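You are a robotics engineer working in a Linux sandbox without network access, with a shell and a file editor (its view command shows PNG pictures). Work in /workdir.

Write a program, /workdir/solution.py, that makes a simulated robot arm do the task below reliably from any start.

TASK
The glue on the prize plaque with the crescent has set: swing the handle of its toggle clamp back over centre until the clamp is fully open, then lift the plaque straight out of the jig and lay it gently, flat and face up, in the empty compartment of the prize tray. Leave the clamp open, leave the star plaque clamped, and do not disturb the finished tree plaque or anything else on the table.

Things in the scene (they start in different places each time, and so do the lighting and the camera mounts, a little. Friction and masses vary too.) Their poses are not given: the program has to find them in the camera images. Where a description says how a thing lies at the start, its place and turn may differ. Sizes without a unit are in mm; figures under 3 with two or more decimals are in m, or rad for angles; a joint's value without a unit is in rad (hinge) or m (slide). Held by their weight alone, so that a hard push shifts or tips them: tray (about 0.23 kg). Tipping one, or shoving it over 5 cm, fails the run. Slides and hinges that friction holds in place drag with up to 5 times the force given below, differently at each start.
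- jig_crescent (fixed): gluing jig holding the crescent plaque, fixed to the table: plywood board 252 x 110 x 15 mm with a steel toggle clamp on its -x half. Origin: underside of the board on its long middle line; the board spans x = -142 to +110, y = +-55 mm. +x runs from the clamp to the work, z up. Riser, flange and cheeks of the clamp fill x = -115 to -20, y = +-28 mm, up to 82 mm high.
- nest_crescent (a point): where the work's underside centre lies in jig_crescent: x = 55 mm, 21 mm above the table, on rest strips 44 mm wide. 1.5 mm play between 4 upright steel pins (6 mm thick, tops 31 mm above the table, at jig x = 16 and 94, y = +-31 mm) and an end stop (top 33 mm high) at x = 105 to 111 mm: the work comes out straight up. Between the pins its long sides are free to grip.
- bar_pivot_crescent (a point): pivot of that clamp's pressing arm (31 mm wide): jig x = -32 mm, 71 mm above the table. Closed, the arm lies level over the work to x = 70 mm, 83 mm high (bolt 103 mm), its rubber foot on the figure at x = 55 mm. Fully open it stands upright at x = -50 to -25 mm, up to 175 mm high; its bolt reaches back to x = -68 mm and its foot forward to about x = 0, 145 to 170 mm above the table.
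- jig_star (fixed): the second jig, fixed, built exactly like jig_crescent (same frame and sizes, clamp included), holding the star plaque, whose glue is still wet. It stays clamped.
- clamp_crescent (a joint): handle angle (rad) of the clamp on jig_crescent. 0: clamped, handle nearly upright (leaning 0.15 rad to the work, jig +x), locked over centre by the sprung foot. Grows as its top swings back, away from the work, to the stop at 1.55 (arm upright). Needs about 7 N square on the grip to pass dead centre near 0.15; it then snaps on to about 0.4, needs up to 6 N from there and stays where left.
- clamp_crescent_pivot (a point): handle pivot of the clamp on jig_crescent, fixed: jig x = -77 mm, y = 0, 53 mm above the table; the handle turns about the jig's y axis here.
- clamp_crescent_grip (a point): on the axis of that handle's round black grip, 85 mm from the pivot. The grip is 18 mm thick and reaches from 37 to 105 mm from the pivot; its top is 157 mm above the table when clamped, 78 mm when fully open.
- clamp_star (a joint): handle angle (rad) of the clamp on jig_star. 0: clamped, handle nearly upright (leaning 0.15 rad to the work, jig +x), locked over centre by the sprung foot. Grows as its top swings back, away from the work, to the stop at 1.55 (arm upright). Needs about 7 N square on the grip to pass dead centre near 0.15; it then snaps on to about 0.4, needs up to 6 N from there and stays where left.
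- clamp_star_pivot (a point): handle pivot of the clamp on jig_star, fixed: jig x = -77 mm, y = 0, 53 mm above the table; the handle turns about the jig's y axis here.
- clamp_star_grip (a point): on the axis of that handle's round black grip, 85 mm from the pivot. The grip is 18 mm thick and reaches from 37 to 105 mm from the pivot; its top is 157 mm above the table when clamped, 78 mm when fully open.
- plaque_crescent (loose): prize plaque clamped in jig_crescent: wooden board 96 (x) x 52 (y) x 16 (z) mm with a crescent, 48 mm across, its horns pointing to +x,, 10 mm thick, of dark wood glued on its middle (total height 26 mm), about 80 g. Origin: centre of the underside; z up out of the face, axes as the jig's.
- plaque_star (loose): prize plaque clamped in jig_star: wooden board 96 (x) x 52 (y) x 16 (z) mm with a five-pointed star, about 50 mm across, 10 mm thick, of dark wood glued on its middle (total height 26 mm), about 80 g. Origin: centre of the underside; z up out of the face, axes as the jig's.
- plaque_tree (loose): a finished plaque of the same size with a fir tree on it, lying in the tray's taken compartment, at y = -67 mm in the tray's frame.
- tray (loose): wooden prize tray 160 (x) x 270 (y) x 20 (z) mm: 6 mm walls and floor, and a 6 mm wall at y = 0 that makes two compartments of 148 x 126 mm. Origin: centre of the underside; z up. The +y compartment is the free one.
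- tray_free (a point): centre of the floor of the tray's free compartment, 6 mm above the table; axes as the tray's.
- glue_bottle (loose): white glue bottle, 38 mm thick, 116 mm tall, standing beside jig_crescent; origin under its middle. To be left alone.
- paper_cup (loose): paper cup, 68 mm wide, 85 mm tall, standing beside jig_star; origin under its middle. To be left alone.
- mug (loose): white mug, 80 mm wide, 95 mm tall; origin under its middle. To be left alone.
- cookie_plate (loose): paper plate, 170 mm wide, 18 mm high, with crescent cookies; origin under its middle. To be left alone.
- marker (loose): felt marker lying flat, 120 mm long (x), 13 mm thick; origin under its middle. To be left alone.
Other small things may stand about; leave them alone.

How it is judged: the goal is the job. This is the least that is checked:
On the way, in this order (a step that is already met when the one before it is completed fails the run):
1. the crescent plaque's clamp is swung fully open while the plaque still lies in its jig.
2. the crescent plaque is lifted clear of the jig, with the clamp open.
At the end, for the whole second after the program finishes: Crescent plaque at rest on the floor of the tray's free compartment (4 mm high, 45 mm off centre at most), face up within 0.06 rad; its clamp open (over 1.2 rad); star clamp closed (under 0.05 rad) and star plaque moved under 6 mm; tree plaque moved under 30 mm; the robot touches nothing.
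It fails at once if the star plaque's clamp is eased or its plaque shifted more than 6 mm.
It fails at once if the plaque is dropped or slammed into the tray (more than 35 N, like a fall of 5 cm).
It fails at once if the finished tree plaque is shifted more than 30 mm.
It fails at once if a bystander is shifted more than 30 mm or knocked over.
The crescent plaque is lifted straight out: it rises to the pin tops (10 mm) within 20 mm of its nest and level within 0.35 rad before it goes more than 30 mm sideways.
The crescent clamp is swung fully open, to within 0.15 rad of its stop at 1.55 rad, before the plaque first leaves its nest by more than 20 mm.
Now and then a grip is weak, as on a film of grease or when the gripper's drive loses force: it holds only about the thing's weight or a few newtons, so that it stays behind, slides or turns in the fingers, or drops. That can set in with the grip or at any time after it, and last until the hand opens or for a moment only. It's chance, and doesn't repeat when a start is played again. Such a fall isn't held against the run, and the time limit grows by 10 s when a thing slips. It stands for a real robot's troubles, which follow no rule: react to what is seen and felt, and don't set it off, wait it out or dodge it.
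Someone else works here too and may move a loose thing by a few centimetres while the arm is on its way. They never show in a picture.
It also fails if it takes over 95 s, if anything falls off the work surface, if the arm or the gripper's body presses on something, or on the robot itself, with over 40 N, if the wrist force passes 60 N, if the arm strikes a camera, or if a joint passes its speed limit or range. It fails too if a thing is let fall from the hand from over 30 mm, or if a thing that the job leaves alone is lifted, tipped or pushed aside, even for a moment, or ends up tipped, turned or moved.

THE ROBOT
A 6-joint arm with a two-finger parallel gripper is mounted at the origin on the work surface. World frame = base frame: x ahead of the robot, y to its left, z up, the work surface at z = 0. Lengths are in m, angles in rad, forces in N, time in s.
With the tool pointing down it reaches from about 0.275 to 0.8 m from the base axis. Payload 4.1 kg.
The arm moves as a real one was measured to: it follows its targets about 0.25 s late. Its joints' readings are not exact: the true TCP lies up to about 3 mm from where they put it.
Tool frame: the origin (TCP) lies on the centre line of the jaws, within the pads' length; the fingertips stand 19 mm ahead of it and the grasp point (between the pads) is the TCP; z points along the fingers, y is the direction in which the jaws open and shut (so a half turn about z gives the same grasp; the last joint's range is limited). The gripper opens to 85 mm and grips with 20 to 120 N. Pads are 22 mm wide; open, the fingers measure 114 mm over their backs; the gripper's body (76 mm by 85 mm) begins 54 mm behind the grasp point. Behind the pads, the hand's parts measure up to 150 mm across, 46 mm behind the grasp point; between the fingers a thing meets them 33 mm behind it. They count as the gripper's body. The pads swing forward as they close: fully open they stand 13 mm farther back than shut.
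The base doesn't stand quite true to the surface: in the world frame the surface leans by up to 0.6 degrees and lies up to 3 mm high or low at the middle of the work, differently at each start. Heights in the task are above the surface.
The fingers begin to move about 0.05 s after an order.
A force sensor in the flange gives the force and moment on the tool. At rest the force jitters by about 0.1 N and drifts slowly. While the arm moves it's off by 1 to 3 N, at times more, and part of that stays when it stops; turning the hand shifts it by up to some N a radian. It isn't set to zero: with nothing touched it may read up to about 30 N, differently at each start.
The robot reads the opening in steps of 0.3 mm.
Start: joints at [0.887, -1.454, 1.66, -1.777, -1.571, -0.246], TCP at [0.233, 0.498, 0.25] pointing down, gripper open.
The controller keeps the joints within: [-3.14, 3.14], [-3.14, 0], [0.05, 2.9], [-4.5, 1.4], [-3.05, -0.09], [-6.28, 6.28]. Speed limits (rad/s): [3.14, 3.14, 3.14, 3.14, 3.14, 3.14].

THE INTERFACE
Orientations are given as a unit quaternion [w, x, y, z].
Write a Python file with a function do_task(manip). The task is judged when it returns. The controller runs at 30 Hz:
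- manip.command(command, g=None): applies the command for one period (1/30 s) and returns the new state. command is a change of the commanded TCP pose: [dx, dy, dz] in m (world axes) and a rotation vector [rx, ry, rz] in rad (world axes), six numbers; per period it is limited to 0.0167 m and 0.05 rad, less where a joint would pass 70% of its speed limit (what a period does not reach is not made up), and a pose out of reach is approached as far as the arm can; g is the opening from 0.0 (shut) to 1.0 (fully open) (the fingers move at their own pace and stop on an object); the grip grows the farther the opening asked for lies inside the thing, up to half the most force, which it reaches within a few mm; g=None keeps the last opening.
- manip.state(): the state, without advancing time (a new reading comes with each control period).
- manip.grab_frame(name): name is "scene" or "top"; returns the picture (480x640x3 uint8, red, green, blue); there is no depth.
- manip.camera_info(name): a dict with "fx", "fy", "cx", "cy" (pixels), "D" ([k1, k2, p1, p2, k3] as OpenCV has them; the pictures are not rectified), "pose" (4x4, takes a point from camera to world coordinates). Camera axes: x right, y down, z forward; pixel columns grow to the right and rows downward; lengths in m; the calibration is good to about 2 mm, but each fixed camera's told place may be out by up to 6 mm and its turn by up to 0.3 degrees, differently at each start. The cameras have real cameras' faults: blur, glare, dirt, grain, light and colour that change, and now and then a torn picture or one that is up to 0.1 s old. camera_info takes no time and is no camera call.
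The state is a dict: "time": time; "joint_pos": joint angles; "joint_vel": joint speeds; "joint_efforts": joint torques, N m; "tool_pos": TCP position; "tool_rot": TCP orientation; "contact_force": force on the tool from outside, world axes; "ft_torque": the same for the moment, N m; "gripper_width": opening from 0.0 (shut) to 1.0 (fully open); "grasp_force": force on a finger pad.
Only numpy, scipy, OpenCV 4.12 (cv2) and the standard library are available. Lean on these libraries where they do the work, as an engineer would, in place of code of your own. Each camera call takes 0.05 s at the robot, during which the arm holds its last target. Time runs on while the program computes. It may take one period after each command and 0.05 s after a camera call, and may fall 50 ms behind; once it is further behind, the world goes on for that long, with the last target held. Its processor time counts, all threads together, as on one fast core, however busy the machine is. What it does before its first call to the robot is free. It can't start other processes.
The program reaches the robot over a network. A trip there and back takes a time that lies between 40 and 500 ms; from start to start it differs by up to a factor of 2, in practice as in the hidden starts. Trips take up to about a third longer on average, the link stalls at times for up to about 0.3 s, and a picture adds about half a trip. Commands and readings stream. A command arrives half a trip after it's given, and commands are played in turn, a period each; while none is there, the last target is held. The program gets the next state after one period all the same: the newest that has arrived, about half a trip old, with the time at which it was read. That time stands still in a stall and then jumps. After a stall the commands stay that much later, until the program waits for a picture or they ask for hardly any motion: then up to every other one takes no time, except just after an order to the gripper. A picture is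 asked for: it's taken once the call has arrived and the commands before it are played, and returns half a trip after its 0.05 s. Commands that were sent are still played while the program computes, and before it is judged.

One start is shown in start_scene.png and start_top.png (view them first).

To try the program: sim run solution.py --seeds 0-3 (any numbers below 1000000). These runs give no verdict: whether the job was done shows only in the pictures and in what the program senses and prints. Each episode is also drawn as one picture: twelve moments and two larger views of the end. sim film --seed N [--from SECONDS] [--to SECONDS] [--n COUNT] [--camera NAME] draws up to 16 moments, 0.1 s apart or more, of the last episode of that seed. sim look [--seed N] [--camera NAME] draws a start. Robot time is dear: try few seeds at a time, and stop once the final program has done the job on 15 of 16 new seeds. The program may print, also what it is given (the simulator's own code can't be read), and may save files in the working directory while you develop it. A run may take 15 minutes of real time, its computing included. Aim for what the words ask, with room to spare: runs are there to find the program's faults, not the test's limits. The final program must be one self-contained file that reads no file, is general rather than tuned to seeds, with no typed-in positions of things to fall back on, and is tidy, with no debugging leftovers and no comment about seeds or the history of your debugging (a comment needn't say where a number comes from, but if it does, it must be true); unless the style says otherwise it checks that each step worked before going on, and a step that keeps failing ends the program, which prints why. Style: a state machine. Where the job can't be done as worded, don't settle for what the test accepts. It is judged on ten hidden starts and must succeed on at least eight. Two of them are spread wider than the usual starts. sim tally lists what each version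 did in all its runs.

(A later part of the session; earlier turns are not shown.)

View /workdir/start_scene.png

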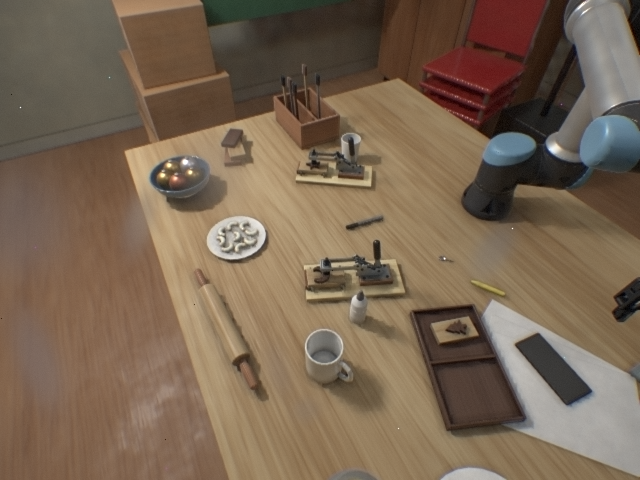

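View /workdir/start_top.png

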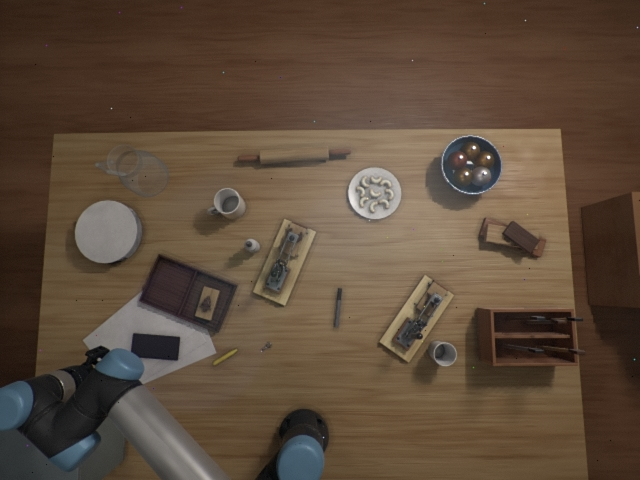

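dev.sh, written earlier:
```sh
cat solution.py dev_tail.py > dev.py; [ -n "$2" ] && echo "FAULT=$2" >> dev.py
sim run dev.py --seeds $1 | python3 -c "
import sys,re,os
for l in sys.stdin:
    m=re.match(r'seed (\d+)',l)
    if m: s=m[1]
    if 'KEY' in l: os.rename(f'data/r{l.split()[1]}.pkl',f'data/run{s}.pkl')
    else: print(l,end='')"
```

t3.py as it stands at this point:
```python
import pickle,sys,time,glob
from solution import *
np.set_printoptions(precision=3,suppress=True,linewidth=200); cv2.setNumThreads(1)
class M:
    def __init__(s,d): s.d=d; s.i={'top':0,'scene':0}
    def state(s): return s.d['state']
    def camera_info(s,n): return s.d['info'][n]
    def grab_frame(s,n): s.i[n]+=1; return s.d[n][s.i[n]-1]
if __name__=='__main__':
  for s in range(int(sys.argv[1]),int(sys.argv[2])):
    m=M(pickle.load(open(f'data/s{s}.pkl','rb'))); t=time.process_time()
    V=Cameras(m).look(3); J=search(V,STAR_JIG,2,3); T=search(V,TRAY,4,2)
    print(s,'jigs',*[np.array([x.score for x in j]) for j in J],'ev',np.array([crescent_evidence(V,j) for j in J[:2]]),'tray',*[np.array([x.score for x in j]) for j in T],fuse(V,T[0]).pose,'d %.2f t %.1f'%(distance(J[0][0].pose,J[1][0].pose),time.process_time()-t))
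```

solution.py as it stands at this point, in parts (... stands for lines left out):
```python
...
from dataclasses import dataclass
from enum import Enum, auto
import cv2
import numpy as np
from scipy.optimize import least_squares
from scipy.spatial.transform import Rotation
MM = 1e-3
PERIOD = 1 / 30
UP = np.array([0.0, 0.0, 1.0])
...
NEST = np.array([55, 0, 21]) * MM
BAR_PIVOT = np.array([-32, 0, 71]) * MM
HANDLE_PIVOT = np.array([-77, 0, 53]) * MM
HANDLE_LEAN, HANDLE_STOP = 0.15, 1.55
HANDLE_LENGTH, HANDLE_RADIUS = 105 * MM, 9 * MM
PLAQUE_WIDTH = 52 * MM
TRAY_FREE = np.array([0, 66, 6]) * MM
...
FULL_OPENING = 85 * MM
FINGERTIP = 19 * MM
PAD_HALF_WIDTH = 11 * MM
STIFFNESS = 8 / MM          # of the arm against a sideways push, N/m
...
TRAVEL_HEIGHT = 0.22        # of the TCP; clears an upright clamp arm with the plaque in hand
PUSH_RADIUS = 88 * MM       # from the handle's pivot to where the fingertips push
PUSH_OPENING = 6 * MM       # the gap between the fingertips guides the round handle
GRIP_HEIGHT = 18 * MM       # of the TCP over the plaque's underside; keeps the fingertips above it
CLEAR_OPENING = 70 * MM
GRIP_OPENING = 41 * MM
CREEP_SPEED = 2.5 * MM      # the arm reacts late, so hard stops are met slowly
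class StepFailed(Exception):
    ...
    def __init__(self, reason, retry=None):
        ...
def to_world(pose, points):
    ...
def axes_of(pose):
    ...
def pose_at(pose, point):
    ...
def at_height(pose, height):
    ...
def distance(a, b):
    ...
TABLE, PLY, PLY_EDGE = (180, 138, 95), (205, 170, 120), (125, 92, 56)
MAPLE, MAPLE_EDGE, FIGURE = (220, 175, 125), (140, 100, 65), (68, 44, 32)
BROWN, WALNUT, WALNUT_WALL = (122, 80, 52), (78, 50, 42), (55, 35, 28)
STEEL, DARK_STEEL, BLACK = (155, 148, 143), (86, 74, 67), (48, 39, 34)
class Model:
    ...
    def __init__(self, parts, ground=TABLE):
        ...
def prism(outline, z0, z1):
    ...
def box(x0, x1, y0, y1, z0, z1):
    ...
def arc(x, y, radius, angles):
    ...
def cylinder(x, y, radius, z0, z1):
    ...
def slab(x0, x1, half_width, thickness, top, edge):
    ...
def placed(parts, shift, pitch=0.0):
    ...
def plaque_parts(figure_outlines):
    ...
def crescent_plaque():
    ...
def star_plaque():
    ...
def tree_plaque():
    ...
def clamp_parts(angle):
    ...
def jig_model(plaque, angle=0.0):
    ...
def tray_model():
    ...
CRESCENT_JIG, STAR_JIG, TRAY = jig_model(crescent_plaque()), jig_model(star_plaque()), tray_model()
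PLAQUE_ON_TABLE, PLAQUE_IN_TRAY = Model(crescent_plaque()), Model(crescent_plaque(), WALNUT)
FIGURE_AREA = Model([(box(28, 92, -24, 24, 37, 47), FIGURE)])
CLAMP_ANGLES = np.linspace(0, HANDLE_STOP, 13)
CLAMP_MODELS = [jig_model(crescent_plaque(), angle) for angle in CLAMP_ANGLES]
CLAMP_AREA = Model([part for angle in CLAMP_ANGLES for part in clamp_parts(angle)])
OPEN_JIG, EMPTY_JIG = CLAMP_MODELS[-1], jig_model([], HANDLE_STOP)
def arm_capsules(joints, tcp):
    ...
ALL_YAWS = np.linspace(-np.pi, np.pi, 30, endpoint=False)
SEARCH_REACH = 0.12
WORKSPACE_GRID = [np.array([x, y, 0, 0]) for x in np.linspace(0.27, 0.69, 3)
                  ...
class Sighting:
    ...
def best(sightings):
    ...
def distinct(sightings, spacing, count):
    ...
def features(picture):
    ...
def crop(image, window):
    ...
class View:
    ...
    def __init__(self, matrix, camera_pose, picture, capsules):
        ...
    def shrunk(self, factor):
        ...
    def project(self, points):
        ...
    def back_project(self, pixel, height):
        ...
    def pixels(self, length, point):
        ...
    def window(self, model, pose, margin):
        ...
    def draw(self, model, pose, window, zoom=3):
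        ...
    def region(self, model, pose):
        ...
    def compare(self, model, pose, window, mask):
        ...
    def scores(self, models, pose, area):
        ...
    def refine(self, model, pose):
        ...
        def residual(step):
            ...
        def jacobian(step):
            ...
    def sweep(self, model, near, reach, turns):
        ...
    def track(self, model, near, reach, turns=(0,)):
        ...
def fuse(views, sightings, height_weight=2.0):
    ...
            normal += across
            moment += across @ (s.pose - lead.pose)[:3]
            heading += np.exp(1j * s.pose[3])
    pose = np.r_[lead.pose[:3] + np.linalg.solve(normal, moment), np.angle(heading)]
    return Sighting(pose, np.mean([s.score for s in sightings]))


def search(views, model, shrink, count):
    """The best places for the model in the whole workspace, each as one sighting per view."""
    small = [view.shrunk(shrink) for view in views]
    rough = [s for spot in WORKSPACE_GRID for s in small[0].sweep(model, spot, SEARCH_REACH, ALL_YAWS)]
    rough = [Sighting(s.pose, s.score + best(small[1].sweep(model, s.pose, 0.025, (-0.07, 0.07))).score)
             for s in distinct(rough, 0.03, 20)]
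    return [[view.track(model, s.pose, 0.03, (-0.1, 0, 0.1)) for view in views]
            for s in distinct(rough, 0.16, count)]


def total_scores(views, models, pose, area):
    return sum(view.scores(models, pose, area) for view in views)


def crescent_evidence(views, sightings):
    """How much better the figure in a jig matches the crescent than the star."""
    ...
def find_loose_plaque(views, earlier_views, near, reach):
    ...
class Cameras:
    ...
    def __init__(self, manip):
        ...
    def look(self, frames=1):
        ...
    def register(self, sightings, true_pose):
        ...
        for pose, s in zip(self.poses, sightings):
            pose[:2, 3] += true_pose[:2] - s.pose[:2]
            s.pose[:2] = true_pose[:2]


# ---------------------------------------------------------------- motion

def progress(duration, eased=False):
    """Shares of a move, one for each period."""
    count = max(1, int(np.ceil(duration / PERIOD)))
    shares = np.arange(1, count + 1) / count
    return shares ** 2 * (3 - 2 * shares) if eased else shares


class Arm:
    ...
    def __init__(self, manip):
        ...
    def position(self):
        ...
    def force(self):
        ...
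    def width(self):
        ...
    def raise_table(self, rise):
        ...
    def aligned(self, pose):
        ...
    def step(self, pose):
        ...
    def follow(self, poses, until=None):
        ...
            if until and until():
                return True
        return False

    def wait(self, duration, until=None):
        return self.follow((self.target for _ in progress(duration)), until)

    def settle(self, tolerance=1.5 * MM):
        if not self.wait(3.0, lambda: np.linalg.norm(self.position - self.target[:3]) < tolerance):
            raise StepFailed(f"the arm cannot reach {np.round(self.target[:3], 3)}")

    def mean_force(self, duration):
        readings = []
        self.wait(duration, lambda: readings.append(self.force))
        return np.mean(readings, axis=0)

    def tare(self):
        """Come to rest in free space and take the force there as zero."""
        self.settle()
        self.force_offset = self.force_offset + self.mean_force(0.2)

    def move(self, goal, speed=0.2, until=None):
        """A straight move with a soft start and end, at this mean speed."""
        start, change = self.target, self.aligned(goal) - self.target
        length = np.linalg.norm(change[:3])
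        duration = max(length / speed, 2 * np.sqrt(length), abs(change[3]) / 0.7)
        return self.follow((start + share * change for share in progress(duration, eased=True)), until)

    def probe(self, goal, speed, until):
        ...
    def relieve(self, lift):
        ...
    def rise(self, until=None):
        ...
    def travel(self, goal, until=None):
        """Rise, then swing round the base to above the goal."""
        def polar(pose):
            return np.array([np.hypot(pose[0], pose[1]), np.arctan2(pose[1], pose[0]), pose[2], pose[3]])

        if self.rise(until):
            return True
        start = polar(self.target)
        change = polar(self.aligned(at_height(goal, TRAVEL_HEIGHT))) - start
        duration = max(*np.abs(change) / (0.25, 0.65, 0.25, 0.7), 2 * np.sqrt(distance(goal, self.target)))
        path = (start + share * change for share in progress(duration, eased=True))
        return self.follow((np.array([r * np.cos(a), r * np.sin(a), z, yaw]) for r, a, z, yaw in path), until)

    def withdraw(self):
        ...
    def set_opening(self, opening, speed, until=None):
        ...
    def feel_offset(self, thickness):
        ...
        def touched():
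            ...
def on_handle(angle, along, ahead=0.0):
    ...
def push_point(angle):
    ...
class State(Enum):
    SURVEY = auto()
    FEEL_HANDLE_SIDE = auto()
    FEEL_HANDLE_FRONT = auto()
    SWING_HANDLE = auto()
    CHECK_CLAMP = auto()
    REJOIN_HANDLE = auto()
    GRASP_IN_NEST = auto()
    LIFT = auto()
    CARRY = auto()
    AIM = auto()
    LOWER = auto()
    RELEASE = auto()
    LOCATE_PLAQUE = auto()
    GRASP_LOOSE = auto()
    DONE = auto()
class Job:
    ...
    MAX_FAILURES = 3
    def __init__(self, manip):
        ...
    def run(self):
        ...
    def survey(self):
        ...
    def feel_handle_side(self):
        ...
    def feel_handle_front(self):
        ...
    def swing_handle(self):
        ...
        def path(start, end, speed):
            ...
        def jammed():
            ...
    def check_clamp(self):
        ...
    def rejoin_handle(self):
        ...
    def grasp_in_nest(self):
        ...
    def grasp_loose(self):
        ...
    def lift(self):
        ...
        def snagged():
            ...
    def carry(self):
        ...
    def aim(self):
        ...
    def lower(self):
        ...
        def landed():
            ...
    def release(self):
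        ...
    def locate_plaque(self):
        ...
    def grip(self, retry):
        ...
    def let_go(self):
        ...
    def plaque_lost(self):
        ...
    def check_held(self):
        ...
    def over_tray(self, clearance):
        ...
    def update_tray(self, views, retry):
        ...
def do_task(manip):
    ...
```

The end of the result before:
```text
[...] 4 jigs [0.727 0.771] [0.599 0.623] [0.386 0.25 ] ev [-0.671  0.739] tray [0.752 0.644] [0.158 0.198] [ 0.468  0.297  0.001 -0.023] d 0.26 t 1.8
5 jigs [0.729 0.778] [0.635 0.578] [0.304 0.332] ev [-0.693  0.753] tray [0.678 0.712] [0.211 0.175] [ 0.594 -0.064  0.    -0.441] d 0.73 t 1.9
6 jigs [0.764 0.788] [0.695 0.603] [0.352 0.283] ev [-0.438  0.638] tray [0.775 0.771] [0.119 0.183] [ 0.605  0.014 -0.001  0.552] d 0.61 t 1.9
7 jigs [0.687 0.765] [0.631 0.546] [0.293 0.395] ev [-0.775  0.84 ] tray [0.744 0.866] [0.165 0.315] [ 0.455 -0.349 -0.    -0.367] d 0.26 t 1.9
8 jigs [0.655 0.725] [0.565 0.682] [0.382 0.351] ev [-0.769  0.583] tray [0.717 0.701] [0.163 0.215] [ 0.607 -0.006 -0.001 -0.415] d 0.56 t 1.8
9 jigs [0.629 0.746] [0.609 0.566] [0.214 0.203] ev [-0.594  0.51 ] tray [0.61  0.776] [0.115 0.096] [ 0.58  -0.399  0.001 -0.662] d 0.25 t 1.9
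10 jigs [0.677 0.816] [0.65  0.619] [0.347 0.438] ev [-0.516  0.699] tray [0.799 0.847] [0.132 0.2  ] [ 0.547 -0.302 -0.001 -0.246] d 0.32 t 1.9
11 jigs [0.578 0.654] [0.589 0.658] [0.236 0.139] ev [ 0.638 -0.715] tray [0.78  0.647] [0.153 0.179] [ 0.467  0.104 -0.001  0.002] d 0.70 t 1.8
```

```bash
cd /workdir; export OMP_NUM_THREADS=1 OPENBLAS_NUM_THREADS=1; cat > t4.py <<'E'
from t3 import *
P=pickle.load(open('data/poses.pkl','rb'))
for s in range(12):
    V=Cameras(M(pickle.load(open(f'data/s{s}.pkl','rb')))).look(3); o=[]
    for v in(V[0],V[0].shrunk(2),V[1].shrunk(2)):
        t=time.process_time()
        r=distinct([x for sp in WORKSPACE_GRID for x in v.sweep(STAR_JIG,sp,.12,ALL_YAWS)],.03,40)
        for k,a,b in P[s][:2]: o.append(next((f'{i}:{x.score:.2f}' for i,x in enumerate(r) if distance(x.pose,a)<.03 and np.cos(x.pose[3]-a[2])>.97),'none'))
        o.append('3rd %.2f t%.1f |'%(r[2].score,time.process_time()-t))
    print(s,*o)
E
python3 t4.py
```

```text
0 0:0.51 1:0.44 3rd 0.34 t1.7 | 0:0.57 none 3rd 0.45 t0.9 | 0:0.72 1:0.52 3rd 0.50 t1.0 |
1 0:0.49 1:0.40 3rd 0.37 t1.8 | 0:0.62 1:0.58 3rd 0.50 t0.9 | 3:0.48 0:0.67 3rd 0.52 t1.1 |
2 0:0.55 1:0.49 3rd 0.34 t1.8 | 0:0.71 1:0.61 3rd 0.48 t0.9 | 1:0.65 0:0.67 3rd 0.48 t1.0 |
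3 1:0.41 0:0.41 3rd 0.34 t1.8 | 1:0.48 0:0.52 3rd 0.46 t0.9 | 0:0.67 1:0.57 3rd 0.44 t1.0 |
4 0:0.66 1:0.49 3rd 0.35 t1.7 | 0:0.76 1:0.66 3rd 0.58 t0.9 | 0:0.69 1:0.61 3rd 0.48 t1.0 |
5 1:0.48 0:0.48 3rd 0.33 t1.9 | 0:0.63 1:0.52 3rd 0.49 t0.9 | 1:0.61 0:0.62 3rd 0.53 t1.0 |
6 1:0.60 0:0.62 3rd 0.41 t1.8 | 1:0.63 0:0.64 3rd 0.48 t0.9 | 1:0.54 0:0.78 3rd 0.53 t1.0 |
7 0:0.60 1:0.54 3rd 0.43 t1.7 | 0:0.69 1:0.57 3rd 0.57 t0.8 | 0:0.71 4:0.44 3rd 0.51 t1.0 |
8 0:0.56 1:0.42 3rd 0.34 t1.6 | 1:0.48 3:0.45 3rd 0.48 t0.8 | 0:0.67 1:0.62 3rd 0.51 t1.0 |
9 0:0.51 1:0.38 3rd 0.34 t1.7 | 1:0.52 0:0.58 3rd 0.46 t0.9 | 1:0.52 0:0.67 3rd 0.51 t1.0 |
10 0:0.61 1:0.55 3rd 0.32 t1.7 | 0:0.74 1:0.60 3rd 0.46 t0.9 | 0:0.78 2:0.55 3rd 0.55 t1.0 |
11 0:0.48 1:0.36 3rd 0.30 t1.6 | 16:0.40 0:0.49 3rd 0.45 t0.8 | 0:0.67 1:0.57 3rd 0.50 t0.9 |
```

```bash
cd /workdir; export OMP_NUM_THREADS=1 OPENBLAS_NUM_THREADS=1; python3 - <<'E'
s=open('solution.py').read()
a=s.index('def search('); b=s.index('def total_scores')
s=s[:a]+'''def search(views, model, shrinks, count):
    """The best places for the model in the whole workspace, each as one sighting per view."""
    candidates = []
    for view, shrink in zip(views, shrinks):
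        small = view.shrunk(shrink)
        rough = [s for spot in WORKSPACE_GRID for s in small.sweep(model, spot, SEARCH_REACH, ALL_YAWS)]
        for s in distinct(rough, 0.04, 2 * count + 1):
            matches = [best(v.sweep(model, s.pose, 0.03, (-0.1, 0, 0.1))) for v in views]
            candidates.append(fuse(views, matches))
    return [[view.track(model, at_height(s.pose, 0), 0.025) for view in views]
            for s in distinct(candidates, 0.16, count)]


'''+s[b:]
s=s.replace('shrink=2,','shrinks=(1, 2),').replace('shrink=4,','shrinks=(4, 4),')
open('solution.py','w').write(s)
E
sed -i 's/STAR_JIG,2,3/STAR_JIG,(1,2),3/;s/TRAY,4,2/TRAY,(4,4),2/' t3.py; python3 t3.py 0 12; bash dev.sh 0-2
```

```text
0 jigs [0.672 0.744] [0.574 0.594] [0.188 0.386] ev [-0.607  0.718] tray [0.748 0.729] [0.141 0.125] [ 0.402 -0.349  0.001 -0.826] d 0.35 t 4.3
1 jigs [0.768 0.72 ] [0.616 0.694] [0.399 0.227] ev [-0.701  0.603] tray [0.857 0.826] [0.21  0.237] [ 0.473 -0.353 -0.001  0.058] d 0.47 t 4.3
2 jigs [0.635 0.797] [0.645 0.663] [0.376 0.237] ev [-0.604  0.531] tray [0.643 0.71 ] [0.161 0.127] [ 0.54   0.326  0.    -0.556] d 0.34 t 4.1
3 jigs [0.662 0.74 ] [0.56  0.591] [0.354 0.242] ev [-0.953  0.749] tray [0.657 0.817] [0.17  0.308] [ 0.524 -0.332 -0.002  0.067] d 0.28 t 4.1
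4 jigs [0.726 0.77 ] [0.601 0.621] [0.363 0.251] ev [-0.663  0.762] tray [0.751 0.644] [0.15  0.225] [ 0.468  0.297  0.001 -0.024] d 0.26 t 4.1
5 jigs [0.728 0.778] [0.635 0.578] [0.334 0.402] ev [-0.697  0.744] tray [0.678 0.71 ] [0.369 0.193] [ 0.594 -0.064  0.    -0.439] d 0.73 t 4.1
6 jigs [0.763 0.788] [0.694 0.602] [0.175 0.377] ev [-0.433  0.652] tray [0.775 0.771] [0.2   0.278] [ 0.605  0.014 -0.001  0.553] d 0.61 t 4.2
7 jigs [0.687 0.766] [0.635 0.547] [0.292 0.399] ev [-0.78   0.828] tray [0.742 0.866] [0.14  0.224] [ 0.455 -0.349 -0.    -0.366] d 0.26 t 4.2
8 jigs [0.656 0.725] [0.564 0.682] [0.385 0.344] ev [-0.767  0.574] tray [0.713 0.702] [0.077 0.283] [ 0.607 -0.006 -0.001 -0.413] d 0.56 t 4.2
9 jigs [0.626 0.747] [0.613 0.565] [0.369 0.206] ev [-0.607  0.53 ] tray [0.605 0.777] [0.376 0.162] [ 0.58  -0.399  0.001 -0.663] d 0.25 t 4.3
10 jigs [0.678 0.816] [0.649 0.619] [0.348 0.447] ev [-0.512  0.703] tray [0.799 0.849] [0.138 0.269] [ 0.547 -0.302 -0.001 -0.248] d 0.32 t 4.5
11 jigs [0.589 0.657] [0.578 0.655] [0.356 0.181] ev [-0.716  0.658] tray [0.781 0.644] [0.132 0.256] [ 0.467  0.104 -0.001  0.001] d 0.70 t 4.6
seed 0: ran (58.33 s, 5.55 s of it while the program computed)
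  peaks (forces smoothed over 0.04 s; joint_speed as a share of its limit): {'wrist_N': 30.2, 'joint_speed': 0.45}
  printed:
    Done: the clamp is open and the crescent plaque lies in the tray.
    survey 7.0(0N), feel_handle_side 14.3(11N), feel_handle_front 17.9(9N), swing_handle 27.7(18N), [0.188 0.159 0.473 0.742], check_clamp 31.0(31N), grasp_in_nest 36.3(15N), lift 38.2(10N), carry 40.5(4N), traymove 2.9, aim 41.9(3N), lower 52.0(4N), land -2.4, release 53.2(16N), [-0.364  0.022], plq [ 0.449 -0.306  0.003 -0.805] 0.71, traymove 0.8, locate_plaque 56.9(3N)
    jig [ 0.418  0.245  0.    -0.767] corr [-0.445  0.537  0.   ] table 1.2 off [-0.965 -0.661 -3.45 ]
seed 1: stopped at 11.41 s: the program stopped with an error, or used up its computing time (11.41 s, 5.05 s of it while the program computed)
  peaks (forces smoothed over 0.04 s; joint_speed as a share of its limit): {'wrist_N': 1.16, 'joint_speed': 0.27}
  printed:
    Traceback (most recent call last):
      File "/workdir/dev.py", line 908, in do_task
        print(', '.join(out)); print('jig',j.jig,'corr',axes_of(j.jig)@(j.jig-keep['jig'])[:3]*1e3,'table %.1f'%(j.arm.table_height*1e3),'off',axes_of(j.tray)@(j.plaque[:3]-to_world(j.tray,TRAY_FREE))*1e3)
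                                                                                                                                                                ~~~~~~~~^^^^
    TypeError: 'NoneType' object is not subscriptable
    Giving up in FEEL_HANDLE_SIDE: the arm cannot reach [ 0.617 -0.111  0.22 ].
    survey 6.3(0N), feel_handle_side 11.4(4N)
seed 2: stopped at 14.73 s: the program stopped with an error, or used up its computing time (14.73 s, 5.14 s of it while the program computed)
  peaks (forces smoothed over 0.04 s; joint_speed as a share of its limit): {'wrist_N': 1.12, 'joint_speed': 0.51}
  printed:
    Traceback (most recent call last):
      File "/workdir/dev.py", line 908, in do_task
        print(', '.join(out)); print('jig',j.jig,'corr',axes_of(j.jig)@(j.jig-keep['jig'])[:3]*1e3,'table %.1f'%(j.arm.table_height*1e3),'off',axes_of(j.tray)@(j.plaque[:3]-to_world(j.tray,TRAY_FREE))*1e3)
                                                                                                                                                                ~~~~~~~~^^^^
    TypeError: 'NoneType' object is not subscriptable
    Giving up in FEEL_HANDLE_SIDE: the arm cannot reach [ 0.345 -0.372  0.145].
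    survey 6.8(0N), feel_handle_side 14.6(4N)
seed 0 drawn, picture: /workdir/pics/film_16_0.png
seed 1 drawn, picture: /workdir/pics/film_16_1.png
seed 2 drawn, picture: /workdir/pics/film_16_2.png
3 run
```

```bash
cd /workdir; python3 - <<'E'
s=open('solution.py').read()
a=s.index('    def settle('); b=s.index('    def mean_force')
s=s[:a]+'''    def settle(self, tolerance=1.5 * MM):
        """Wait for the tool to arrive, making up once for any motion that the controller cut."""
        goal = self.target

        def arrived():
            return np.linalg.norm(self.position - goal[:3]) < tolerance

        if not self.wait(2.0, arrived) and np.linalg.norm(self.force) < 10:
            self.target = np.r_[self.position, goal[3]]
            self.move(goal)
            self.wait(2.0, arrived)
        if not arrived():
            raise StepFailed(f"the arm cannot reach {np.round(goal[:3], 3)}")

'''+s[b:]
s=s.replace('''        duration = max(*np.abs(change) / (0.25, 0.65, 0.25, 0.7), 2 * np.sqrt(distance(goal, self.target)))
        path = (start + share * change for share in progress(duration, eased=True))
''','''        length = np.linalg.norm(change[:3] * (1, start[0] + max(change[0], 0), 1))
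        path = (start + share * change for share in eased(length, np.abs(change[[1, 3]]).max(), 0.3))
''')
s=s.replace('''        length = np.linalg.norm(change[:3])
        duration = max(length / speed, 2 * np.sqrt(length), abs(change[3]) / 0.7)
        return self.follow((start + share * change for share in progress(duration, eased=True)), until)
''','''        shares = eased(np.linalg.norm(change[:3]), abs(change[3]), speed)
        return self.follow((start + share * change for share in shares), until)
''')
a=s.index('def progress('); b=s.index('class Arm')
s=s[:a]+'''def progress(duration):
    """Evenly growing shares of a move, one for each period."""
    count = max(1, int(np.ceil(duration / PERIOD)))
    return np.arange(1, count + 1) / count


def eased(length, turn, speed):
    """Shares of a move with a soft start and end; it peaks at 1.5 times the mean speed."""
    shares = progress(max(length / speed, 2 * np.sqrt(length), turn / 0.7))
    return shares ** 2 * (3 - 2 * shares)


'''+s[b:]
open('solution.py','w').write(s)
s=open('dev_tail.py').read()
s=s.replace("print(', '.join(out)); print('jig'","print(', '.join(out))\n        if j.plaque is not None: print('jig'")
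open('dev_tail.py','w').write(s)
E
bash dev.sh 1-3
```

View /workdir/pics/film_16_0.png

```text
seed 1: ran (53.48 s, 5.71 s of it while the program computed)
  peaks (forces smoothed over 0.04 s; joint_speed as a share of its limit): {'wrist_N': 26.58, 'joint_speed': 0.28}
  printed:
    Done: the clamp is open and the crescent plaque lies in the tray.
    survey 6.3(0N), feel_handle_side 13.2(4N), feel_handle_front 16.9(12N), swing_handle 28.3(21N), [0.233 0.363 0.442 0.455], check_clamp 31.0(27N), grasp_in_nest 35.7(18N), lift 37.6(5N), carry 39.6(5N), traymove 8.4, aim 40.8(6N), lower 47.6(5N), land 3.0, release 48.7(11N), [-0.222  0.294], plq [ 0.471 -0.296  0.005  0.04 ] 0.73, traymove 1.2, locate_plaque 52.0(3N)
    jig [ 0.665 -0.08   0.     0.715] corr [-5.954 -7.468  0.   ] table -3.2 off [-0.032  0.63  -0.586]
seed 2: ran (59.4 s, 5.96 s of it while the program computed)
  peaks (forces smoothed over 0.04 s; joint_speed as a share of its limit): {'wrist_N': 32.77, 'joint_speed': 0.44}
  printed:
    AIM: the tray has moved; going on with AIM.
    Done: the clamp is open and the crescent plaque lies in the tray.
    survey 6.8(0N), feel_handle_side 14.2(5N), feel_handle_front 17.6(12N), swing_handle 30.0(22N), [0.433 0.474 1.093 1.349], check_clamp 33.0(33N), grasp_in_nest 38.0(22N), lift 39.9(8N), carry 43.8(4N), traymove 18.4, aim 45.1(2N), traymove 0.9, aim 46.4(2N), lower 53.0(4N), land 6.2, release 54.2(8N), [-0.08   0.584], plq [ 0.563  0.356  0.032 -0.577] 0.76, traymove 4.0, locate_plaque 58.0(4N)
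    jig [ 0.388 -0.418  0.    -0.658] corr [  0.256 -10.17    0.   ] table -6.0 off [  3.063 -13.123  25.598]
seed 3: ran (57.34 s, 5.63 s of it while the program computed)
  peaks (forces smoothed over 0.04 s; joint_speed as a share of its limit): {'wrist_N': 25.67, 'joint_speed': 0.3}
  printed:
    Done: the clamp is open and the crescent plaque lies in the tray.
    survey 6.6(0N), feel_handle_side 14.3(6N), feel_handle_front 17.9(7N), swing_handle 30.4(20N), [0.308 0.519 0.713 0.896], check_clamp 33.1(26N), grasp_in_nest 38.2(15N), lift 40.0(7N), carry 41.9(5N), traymove 4.7, aim 43.1(3N), lower 51.2(5N), land -0.5, release 52.4(13N), [-0.328  0.137], plq [ 0.52  -0.261  0.004  0.025] 0.68, traymove 4.9, locate_plaque 55.9(3N)
    jig [ 0.593 -0.029  0.     0.131] corr [-2.524  0.645  0.   ] table -6.4 off [ 3.487  4.265 -2.156]
seed 1 drawn, picture: /workdir/pics/film_19_1.png
seed 2 drawn, picture: /workdir/pics/film_19_2.png
seed 3 drawn, picture: /workdir/pics/film_19_3.png
3 run
```

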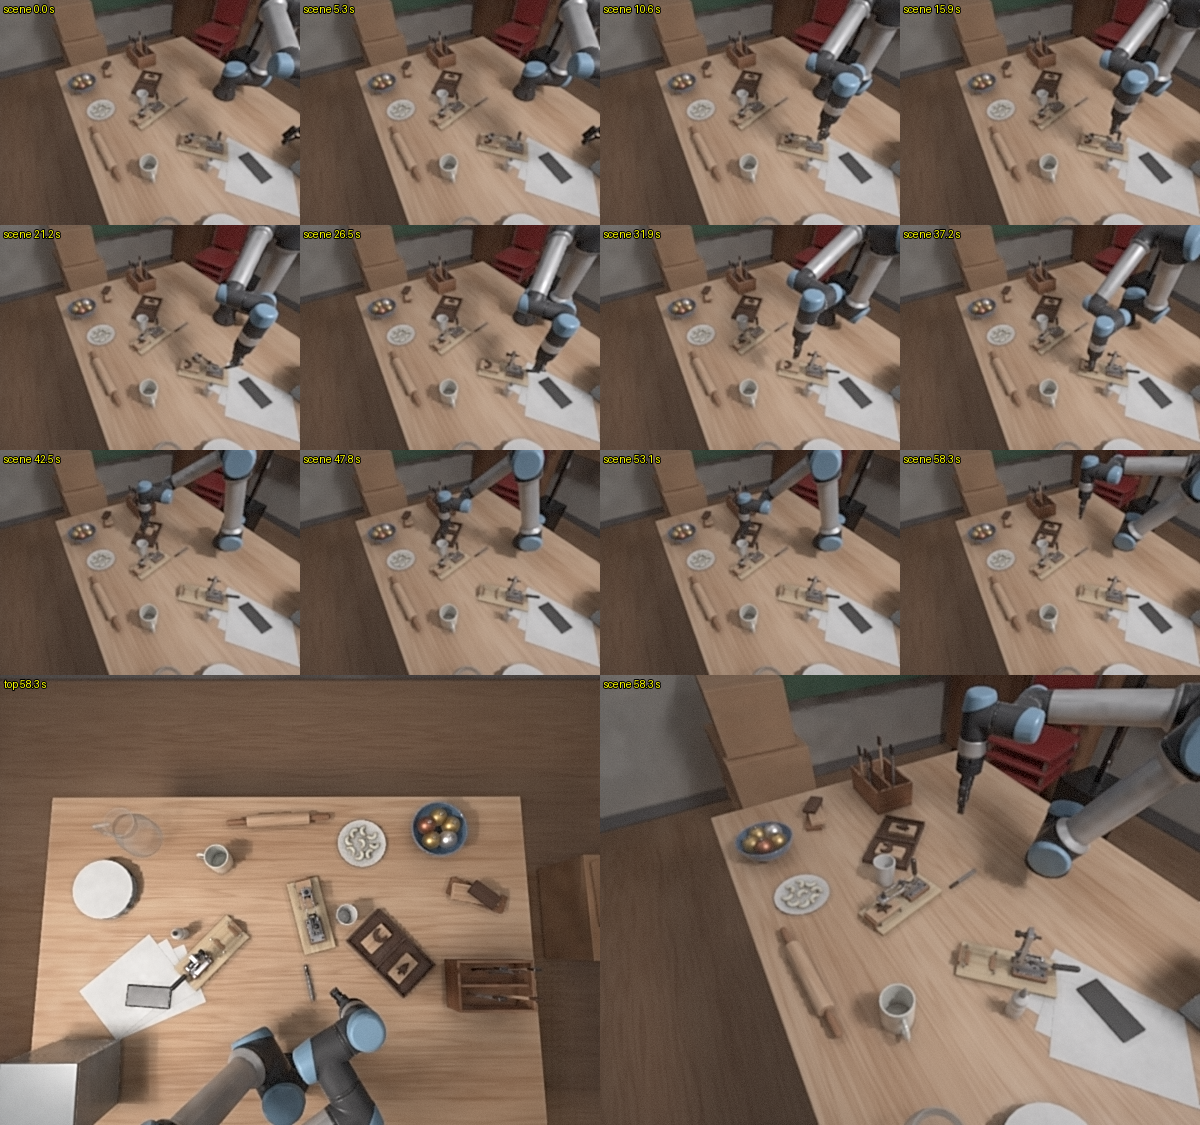

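```bash
cd /workdir; cat > t5.py <<'E'
import pickle,sys
from solution import *
def views(d,tag,k=0):
    P=[p for p in d['pics'] if p[0]==tag]; out=[]
    for n in('top','scene'):
        p=[x for x in P if x[1]==n][k]; i=d['info'][n]; K=np.array([[i['fx'],0,i['cx']],[0,i['fy'],i['cy']],[0,0,1]])
        out.append(View(K,np.array(i['pose']),cv2.undistort(p[2],K,i['D']),arm_capsules(p[3]['joint_pos'],p[3]['tool_pos'])))
    return out
if __name__=='__main__':
  rows=[]
  for s in sys.argv[1:]:
    d=pickle.load(open(f'data/run{s}.pkl','rb')); r=[]
    for tag,p in(('check_clamp',d['jig']+(0,0,.06,0)),('aim',d['tray']),('locate_plaque',d['tray'])):
        for v in views(d,tag,-1):
            im=v.picture.copy(); cv2.drawContours(im,cv2.findContours(v.visible,cv2.RETR_LIST,1)[0],-1,(0,255,0),1)
            c=v.project(p[:3]).astype(int); n=v.pixels(.2,p[:3]); r.append(cv2.resize(crop(im,(c-n,c+n)),(320,320),interpolation=cv2.INTER_CUBIC))
    rows.append(np.hstack(r))
  cv2.imwrite('pics/z.png',np.vstack(rows)[...,::-1])
E
python3 t5.py 0 1 2 3; sim tally
```

View /workdir/pics/z.png

```text
version 1, grab.py: 2 runs, on seeds 0-1; peak wrist force 0 N, highest fall 0 mm, largest shift of a thing to be left alone 0 mm
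version 2, grab.py: 10 runs, on seeds 2-11; peak wrist force 0 N, highest fall 0 mm, largest shift of a thing to be left alone 0 mm
version 3, e1.py: 1 runs, on seeds 4; peak wrist force 47 N, highest fall 0 mm, largest shift of a thing to be left alone 0 mm
version 4, dev.py: 3 runs, on seeds 0-2; peak wrist force 30 N, highest fall 0 mm, largest shift of a thing to be left alone 0 mm
version 5, dev.py: 3 runs, on seeds 1-3; peak wrist force 33 N, highest fall 0 mm, largest shift of a thing to be left alone 0 mm
The program as it stands hasn't run.
```

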